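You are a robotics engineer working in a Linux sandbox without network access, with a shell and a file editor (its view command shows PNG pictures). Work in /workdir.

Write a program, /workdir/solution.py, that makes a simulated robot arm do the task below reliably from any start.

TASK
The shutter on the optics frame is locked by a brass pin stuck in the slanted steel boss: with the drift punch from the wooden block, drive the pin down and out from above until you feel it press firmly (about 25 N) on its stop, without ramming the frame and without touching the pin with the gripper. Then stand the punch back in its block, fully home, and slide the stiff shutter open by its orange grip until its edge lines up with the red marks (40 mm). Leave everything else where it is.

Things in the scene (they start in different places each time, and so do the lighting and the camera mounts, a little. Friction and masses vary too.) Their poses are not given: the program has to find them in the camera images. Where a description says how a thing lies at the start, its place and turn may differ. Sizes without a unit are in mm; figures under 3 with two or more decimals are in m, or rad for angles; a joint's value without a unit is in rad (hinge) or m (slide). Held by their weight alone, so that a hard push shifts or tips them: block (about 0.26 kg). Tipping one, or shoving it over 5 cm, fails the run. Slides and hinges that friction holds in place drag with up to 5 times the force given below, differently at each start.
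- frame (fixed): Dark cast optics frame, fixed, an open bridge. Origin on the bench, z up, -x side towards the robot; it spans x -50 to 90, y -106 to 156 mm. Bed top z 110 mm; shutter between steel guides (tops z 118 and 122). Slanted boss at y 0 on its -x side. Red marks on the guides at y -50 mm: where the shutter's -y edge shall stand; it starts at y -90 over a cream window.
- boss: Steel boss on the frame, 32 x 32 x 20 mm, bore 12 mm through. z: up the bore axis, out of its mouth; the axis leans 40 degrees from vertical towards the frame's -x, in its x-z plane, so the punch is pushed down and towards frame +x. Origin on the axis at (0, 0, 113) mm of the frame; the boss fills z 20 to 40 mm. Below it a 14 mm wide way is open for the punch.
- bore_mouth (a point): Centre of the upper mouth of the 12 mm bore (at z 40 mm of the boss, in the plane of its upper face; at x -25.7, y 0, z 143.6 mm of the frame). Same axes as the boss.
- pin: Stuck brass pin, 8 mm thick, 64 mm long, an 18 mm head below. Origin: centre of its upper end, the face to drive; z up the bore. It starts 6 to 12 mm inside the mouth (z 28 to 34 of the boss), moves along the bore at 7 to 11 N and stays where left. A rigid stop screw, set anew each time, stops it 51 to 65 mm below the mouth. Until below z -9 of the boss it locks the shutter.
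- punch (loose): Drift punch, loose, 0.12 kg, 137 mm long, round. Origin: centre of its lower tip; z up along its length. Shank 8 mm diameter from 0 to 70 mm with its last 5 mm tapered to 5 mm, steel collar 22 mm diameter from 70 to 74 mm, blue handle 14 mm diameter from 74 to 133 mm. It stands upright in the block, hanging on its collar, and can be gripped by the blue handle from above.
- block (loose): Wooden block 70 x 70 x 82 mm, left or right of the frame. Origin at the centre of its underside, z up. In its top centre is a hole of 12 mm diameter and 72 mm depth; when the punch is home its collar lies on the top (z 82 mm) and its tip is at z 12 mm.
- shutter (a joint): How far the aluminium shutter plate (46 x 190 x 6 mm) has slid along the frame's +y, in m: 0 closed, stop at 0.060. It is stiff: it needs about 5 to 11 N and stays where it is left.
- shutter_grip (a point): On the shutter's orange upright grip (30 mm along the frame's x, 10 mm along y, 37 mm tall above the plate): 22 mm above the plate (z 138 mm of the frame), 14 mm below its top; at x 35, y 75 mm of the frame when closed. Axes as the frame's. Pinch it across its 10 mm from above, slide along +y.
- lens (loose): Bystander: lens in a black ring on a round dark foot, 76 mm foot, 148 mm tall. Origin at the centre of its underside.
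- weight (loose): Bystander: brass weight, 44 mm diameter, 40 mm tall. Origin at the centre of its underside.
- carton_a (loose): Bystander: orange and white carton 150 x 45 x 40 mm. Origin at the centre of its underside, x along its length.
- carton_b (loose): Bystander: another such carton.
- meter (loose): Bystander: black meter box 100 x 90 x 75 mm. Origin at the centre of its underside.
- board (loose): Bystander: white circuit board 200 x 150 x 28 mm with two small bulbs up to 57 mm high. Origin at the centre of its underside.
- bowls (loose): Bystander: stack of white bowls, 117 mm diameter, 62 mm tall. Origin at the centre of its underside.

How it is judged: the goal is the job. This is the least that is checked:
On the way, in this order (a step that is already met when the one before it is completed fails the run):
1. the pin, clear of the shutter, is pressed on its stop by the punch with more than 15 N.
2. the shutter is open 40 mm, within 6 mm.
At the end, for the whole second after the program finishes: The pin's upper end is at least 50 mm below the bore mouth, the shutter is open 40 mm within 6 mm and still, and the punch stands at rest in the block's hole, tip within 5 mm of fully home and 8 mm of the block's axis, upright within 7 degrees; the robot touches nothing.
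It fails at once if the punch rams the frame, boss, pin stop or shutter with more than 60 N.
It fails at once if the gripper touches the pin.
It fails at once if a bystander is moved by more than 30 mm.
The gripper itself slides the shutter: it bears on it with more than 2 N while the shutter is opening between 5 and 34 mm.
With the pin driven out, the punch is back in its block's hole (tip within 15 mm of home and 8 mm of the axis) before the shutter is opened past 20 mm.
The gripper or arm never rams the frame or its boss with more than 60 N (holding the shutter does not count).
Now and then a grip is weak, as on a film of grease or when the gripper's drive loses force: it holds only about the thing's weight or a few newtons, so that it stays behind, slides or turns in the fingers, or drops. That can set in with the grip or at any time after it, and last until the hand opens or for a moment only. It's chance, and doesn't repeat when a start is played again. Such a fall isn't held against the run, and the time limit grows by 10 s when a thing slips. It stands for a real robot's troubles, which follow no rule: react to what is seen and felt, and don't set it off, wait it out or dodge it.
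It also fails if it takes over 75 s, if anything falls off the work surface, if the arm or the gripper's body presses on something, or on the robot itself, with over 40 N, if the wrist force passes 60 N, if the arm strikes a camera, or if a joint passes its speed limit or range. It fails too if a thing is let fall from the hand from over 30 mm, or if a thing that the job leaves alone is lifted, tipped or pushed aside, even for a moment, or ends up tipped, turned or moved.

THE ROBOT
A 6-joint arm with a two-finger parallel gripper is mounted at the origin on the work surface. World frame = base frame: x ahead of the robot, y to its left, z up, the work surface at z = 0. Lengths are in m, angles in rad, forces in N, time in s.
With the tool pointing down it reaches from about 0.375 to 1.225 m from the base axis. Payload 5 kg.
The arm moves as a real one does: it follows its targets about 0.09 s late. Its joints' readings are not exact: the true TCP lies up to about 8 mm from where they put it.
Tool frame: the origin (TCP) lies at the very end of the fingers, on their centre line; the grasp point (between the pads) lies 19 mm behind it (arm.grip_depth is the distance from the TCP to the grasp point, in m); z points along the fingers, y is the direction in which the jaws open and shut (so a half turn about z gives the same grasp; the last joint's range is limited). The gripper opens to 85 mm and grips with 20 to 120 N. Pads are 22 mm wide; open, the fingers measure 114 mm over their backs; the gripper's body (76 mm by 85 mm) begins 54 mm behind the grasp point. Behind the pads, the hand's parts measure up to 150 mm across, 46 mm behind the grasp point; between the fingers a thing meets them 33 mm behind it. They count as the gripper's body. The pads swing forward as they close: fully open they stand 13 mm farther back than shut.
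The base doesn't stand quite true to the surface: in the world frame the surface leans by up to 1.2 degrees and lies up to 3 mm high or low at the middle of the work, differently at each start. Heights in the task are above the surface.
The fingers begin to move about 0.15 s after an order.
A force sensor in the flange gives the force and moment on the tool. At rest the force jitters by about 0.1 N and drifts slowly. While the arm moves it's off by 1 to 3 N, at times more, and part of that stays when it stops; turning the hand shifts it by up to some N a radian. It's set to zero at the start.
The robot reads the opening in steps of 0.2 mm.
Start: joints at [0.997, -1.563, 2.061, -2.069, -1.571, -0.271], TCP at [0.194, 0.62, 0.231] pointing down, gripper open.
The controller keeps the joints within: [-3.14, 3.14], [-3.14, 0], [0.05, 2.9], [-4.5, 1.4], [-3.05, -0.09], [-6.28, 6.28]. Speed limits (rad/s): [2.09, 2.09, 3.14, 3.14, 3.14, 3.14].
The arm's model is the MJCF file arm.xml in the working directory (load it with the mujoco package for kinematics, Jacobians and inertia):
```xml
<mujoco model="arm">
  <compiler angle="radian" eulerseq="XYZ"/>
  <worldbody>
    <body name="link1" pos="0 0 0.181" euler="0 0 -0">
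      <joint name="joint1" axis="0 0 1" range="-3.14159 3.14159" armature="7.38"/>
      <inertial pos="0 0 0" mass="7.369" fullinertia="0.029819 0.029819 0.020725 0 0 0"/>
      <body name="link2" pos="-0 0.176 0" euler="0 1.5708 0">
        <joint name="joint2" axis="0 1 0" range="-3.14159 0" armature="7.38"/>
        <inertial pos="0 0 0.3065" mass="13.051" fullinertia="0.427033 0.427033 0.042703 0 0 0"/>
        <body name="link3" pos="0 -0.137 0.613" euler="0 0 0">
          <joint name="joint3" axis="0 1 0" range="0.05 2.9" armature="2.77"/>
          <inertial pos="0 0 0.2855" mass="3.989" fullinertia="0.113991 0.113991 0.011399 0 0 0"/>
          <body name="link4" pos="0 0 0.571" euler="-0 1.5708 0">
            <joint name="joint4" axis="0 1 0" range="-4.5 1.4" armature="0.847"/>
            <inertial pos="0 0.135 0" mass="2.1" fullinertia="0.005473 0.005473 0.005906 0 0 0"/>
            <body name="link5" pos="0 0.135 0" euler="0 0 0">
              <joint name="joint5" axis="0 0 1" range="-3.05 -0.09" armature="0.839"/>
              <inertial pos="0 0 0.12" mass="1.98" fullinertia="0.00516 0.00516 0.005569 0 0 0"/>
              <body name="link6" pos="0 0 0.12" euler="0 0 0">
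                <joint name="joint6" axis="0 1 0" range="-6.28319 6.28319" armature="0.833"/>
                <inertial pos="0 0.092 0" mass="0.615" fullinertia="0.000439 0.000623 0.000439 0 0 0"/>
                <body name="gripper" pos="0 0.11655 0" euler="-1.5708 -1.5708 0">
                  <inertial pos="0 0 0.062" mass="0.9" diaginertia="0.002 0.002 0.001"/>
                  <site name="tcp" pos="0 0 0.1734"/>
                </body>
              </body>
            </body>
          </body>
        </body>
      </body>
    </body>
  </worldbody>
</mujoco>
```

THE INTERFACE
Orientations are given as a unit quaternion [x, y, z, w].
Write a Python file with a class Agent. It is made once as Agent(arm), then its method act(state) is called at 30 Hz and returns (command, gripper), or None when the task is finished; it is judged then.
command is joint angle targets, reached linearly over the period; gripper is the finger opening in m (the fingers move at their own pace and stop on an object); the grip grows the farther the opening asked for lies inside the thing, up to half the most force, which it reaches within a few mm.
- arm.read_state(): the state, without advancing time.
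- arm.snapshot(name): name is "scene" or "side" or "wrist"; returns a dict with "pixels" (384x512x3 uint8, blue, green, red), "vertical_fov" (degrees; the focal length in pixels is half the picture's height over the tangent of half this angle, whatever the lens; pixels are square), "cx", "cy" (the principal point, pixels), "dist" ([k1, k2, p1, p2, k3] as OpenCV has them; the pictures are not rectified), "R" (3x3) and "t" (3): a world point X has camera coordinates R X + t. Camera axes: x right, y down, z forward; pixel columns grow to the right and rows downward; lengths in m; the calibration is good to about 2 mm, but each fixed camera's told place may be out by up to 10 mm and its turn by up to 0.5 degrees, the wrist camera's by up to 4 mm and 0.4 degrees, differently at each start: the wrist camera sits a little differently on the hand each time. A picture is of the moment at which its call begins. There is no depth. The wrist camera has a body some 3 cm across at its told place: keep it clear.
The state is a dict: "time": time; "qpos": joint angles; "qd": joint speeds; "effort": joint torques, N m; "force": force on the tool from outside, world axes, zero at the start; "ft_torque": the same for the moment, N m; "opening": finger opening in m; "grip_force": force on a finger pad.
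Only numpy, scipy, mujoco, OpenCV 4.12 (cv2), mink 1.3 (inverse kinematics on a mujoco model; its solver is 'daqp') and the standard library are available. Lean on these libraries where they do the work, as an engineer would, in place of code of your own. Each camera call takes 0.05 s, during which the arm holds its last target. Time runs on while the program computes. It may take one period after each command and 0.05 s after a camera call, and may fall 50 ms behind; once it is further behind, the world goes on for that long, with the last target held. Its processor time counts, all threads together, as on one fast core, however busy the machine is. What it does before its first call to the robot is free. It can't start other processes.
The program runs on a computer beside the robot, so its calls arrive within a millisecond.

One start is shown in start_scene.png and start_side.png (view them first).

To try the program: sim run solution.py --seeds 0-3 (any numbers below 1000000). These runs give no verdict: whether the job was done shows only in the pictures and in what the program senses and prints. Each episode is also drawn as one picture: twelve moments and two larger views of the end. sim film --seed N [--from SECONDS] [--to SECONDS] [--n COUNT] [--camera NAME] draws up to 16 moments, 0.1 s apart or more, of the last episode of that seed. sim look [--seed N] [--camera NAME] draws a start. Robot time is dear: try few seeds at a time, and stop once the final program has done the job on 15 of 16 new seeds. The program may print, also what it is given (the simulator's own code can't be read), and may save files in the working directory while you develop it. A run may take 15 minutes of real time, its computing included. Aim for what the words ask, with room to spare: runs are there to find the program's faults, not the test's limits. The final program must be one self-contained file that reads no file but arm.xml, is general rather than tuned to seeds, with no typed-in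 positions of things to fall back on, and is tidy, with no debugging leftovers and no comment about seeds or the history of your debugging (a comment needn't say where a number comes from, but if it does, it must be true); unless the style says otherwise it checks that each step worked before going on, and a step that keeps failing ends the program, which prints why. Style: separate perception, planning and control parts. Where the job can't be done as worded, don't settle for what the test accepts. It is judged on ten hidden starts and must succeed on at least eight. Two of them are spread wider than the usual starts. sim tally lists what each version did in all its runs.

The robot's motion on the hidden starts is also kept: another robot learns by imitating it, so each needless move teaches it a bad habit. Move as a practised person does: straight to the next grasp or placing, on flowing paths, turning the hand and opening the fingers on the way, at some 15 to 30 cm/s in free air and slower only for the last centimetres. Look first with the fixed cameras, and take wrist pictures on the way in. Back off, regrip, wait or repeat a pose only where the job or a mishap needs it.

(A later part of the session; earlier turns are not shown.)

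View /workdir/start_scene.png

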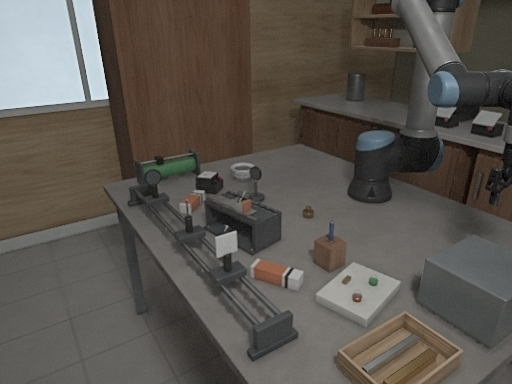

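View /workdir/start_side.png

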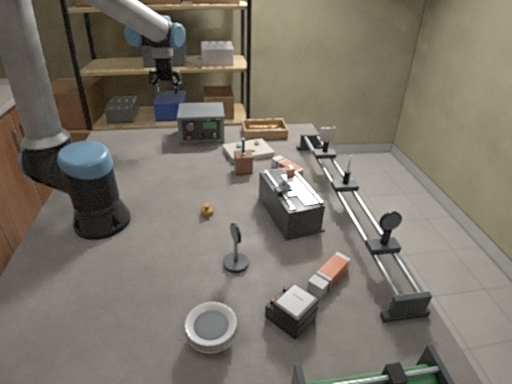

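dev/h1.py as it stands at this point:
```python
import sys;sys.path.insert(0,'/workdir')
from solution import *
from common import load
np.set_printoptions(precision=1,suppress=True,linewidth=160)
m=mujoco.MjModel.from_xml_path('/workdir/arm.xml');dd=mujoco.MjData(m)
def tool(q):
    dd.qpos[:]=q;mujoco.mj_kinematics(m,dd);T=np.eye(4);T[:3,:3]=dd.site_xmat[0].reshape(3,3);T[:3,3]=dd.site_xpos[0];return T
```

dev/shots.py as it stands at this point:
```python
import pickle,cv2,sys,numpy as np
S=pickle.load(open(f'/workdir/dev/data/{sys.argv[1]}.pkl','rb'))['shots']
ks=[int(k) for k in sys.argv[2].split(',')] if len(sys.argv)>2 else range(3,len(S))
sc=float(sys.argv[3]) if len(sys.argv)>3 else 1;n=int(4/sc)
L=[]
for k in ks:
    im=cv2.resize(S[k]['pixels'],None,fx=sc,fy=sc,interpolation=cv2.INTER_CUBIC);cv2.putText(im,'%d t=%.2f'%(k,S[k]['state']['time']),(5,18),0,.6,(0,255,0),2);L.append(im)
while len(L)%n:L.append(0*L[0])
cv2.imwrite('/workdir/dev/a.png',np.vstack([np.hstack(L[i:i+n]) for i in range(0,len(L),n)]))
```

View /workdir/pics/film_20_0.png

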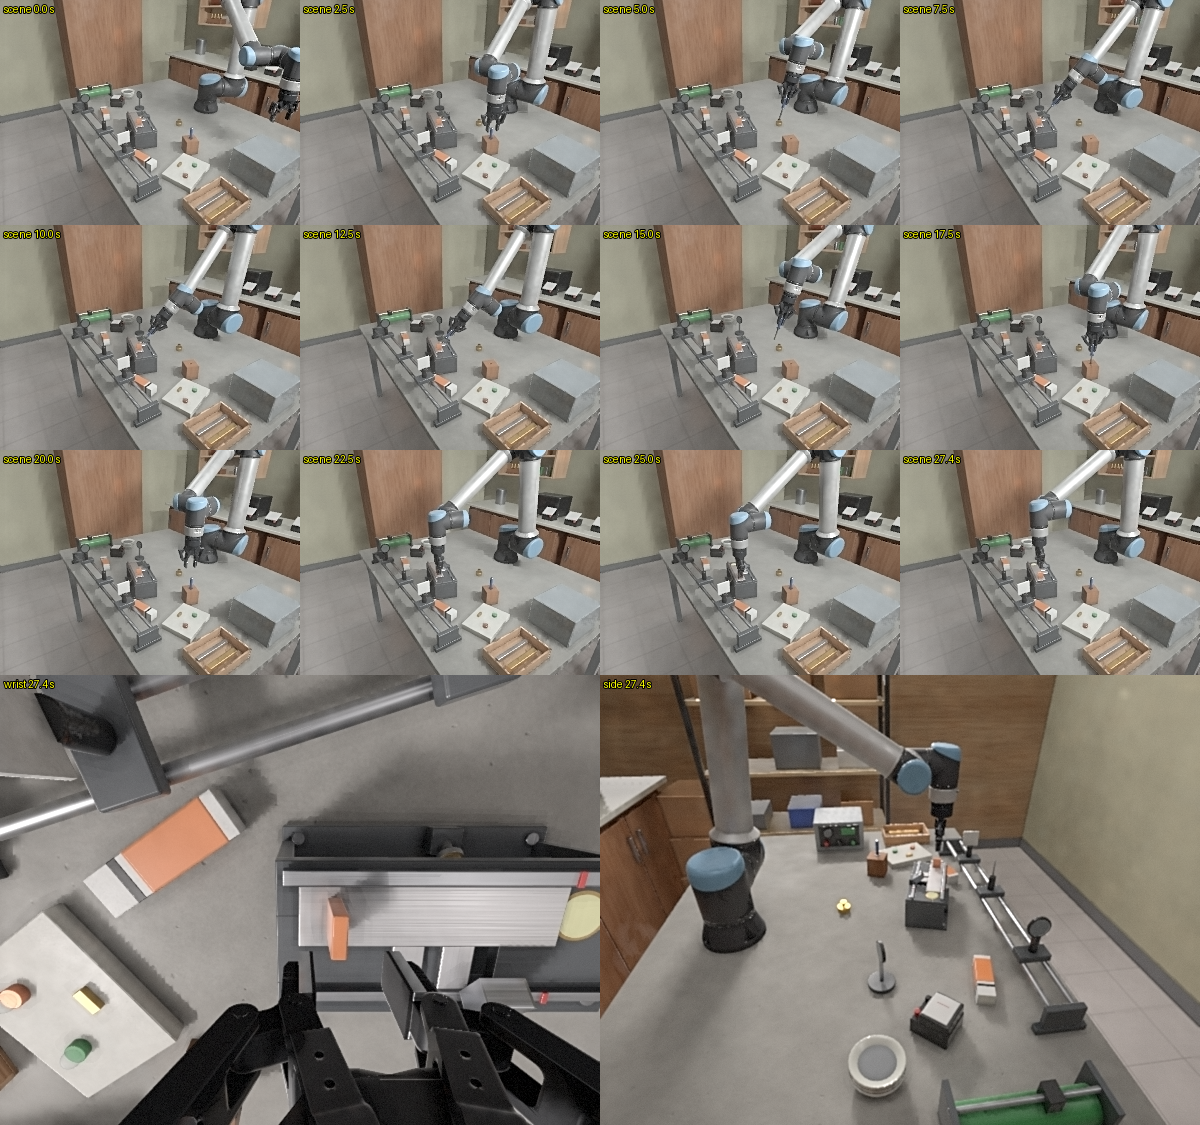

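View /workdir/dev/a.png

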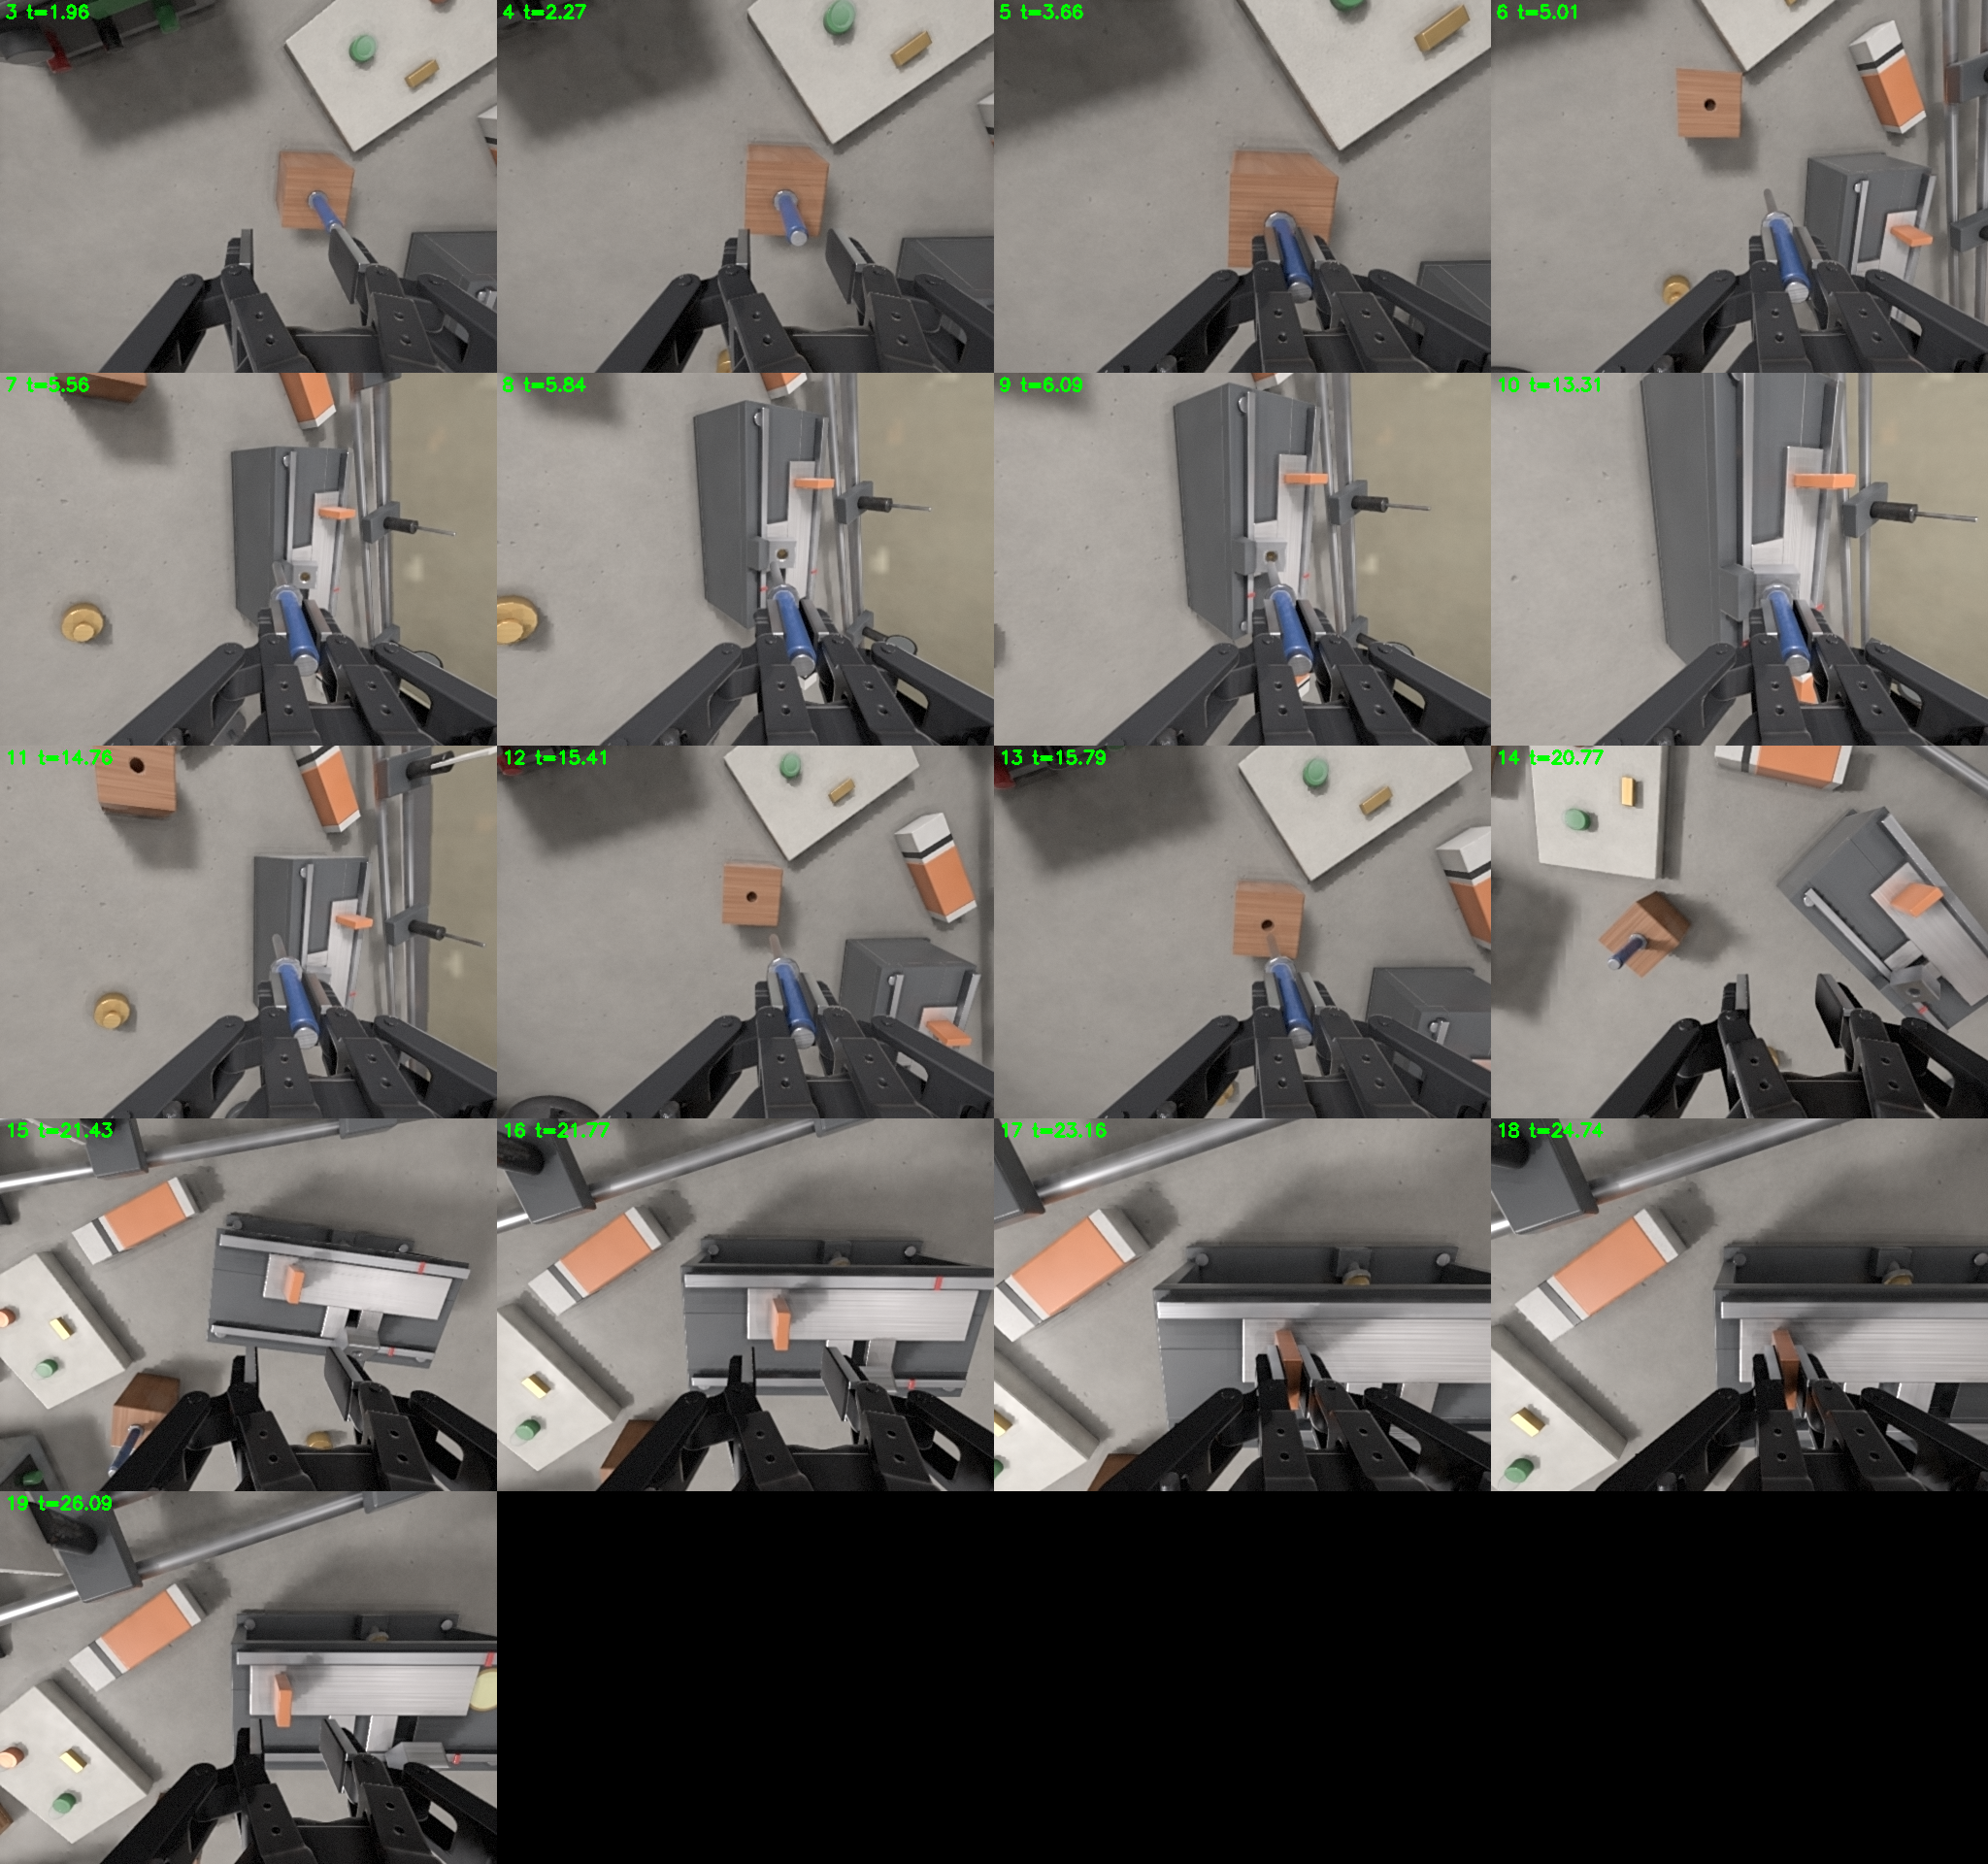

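```bash
cd /workdir/dev; cat > t2.py <<'E'
from h1 import *
import pickle,time
D=pickle.load(open('data/r0.pkl','rb'));S=D['shots']
told=inv(tool(S[0]['state']['qpos']))@camera_pose(S[0]);M,_=calibrate_mount(S[0],told)
P2=Shape(PUNCH.parts+[Rod((133,137),(12,12),2)],PUNCH.centre)
H=inv(HAND_ON_PUNCH);O=[]
for k in range(5,14):
    v=View(S[k],M,[(Shape(hand_shape(.0126).parts[:1]),np.eye(4))]);h,q=fit_pose(v,P2,H,(.5,3,3,2,.3,0))
    print(k,(h-H)[:3,3]/MM,turn_between(H,h)/DEG,round(q,2),(inv(tool(S[k]['state']['qpos'])@told)@camera_pose(S[k]))[:3,3]/MM)
    if k in(5,6,9,12):
        im=cv2.resize(S[k]['pixels'][180:330,255:345],None,fx=6,fy=6,interpolation=cv2.INTER_CUBIC)
        for p in v.edges(P2,H)[1]:cv2.circle(im,tuple(np.round((p-[255,180])*6+2.5).astype(int)),1,(0,255,0),-1)
        O.append(im[:,:490])
cv2.imwrite('a.png',np.hstack(O))
E
python t2.py; cat > plot.py <<'E'
import pickle,sys,numpy as np,cv2
D=pickle.load(open(f'/workdir/dev/data/{sys.argv[1]}.pkl','rb'));L=D['log'];t=np.array([l['time'] for l in L]);P=np.array([l['tool'][:3,3] for l in L])
v=np.r_[0,np.linalg.norm(np.diff(P,axis=0),axis=1)/np.diff(t)]
rows=[('speed .4',v/.4),('z .5',P[:,2]/.5),('force 60',np.array([np.linalg.norm(l['force']) for l in L])/60),('open .1',np.array([l['opening'] for l in L])/.1),('grip 80',np.array([l['grip_force'] for l in L])/80),('cpu .1',np.array([l['cpu'] for l in L])/.1)]
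im=np.full((160*len(rows),1900,3),255,'u1');sx=1880/t[-1]
for s in range(int(t[-1])+1):cv2.line(im,(int(s*sx),0),(int(s*sx),2000),(225,225,225));cv2.putText(im,str(s),(int(s*sx),955),0,.4,0)
for s in D['shots']:cv2.line(im,(int(s['state']['time']*sx),0),(int(s['state']['time']*sx),160),(0,180,0))
for i,(n,y) in enumerate(rows):
    cv2.polylines(im,[np.c_[t*sx,160*(i+1)-5-y.clip(0,1)*150].astype('i4')],False,(200,0,0));cv2.putText(im,n,(5,160*i+15),0,.5,0)
cv2.imwrite('/workdir/dev/b.png',im)
E
python plot.py r0
```

View /workdir/dev/a.png

View /workdir/dev/b.png

```text
5 [ 2.5  0.  -0.8] [-0.   1.9 -0. ] 0.38 [0. 0. 0.]
6 [-0.9 -0.1  1. ] [ 0.   0.6 -0. ] 0.84 [-0.  0.  0.]
7 [-0.3 -0.4  0.2] [ 0.1 -0.3  0. ] 0.79 [0. 0. 0.]
8 [-0.7  0.1  1.3] [-0.1 -0.2 -0. ] 0.67 [-0.  0.  0.]
9 [-0.3 -0.2  1.5] [-0.1  0.2  0. ] 0.75 [0. 0. 0.]
10 [-3.1 -0.2  0.8] [ 0.1 -2.2  0. ] 0.46 [0. 0. 0.]
11 [ 0.2 -0.4 -0.3] [0.  1.2 0. ] 0.84 [-0.  0.  0.]
12 [ 0.5 -0.3 -1.3] [ 0.1  0.9 -0. ] 0.76 [0. 0. 0.]
13 [-0.2 -0.1 -0.6] [0.1 0.5 0. ] 0.7 [-0. -0.  0.]
```

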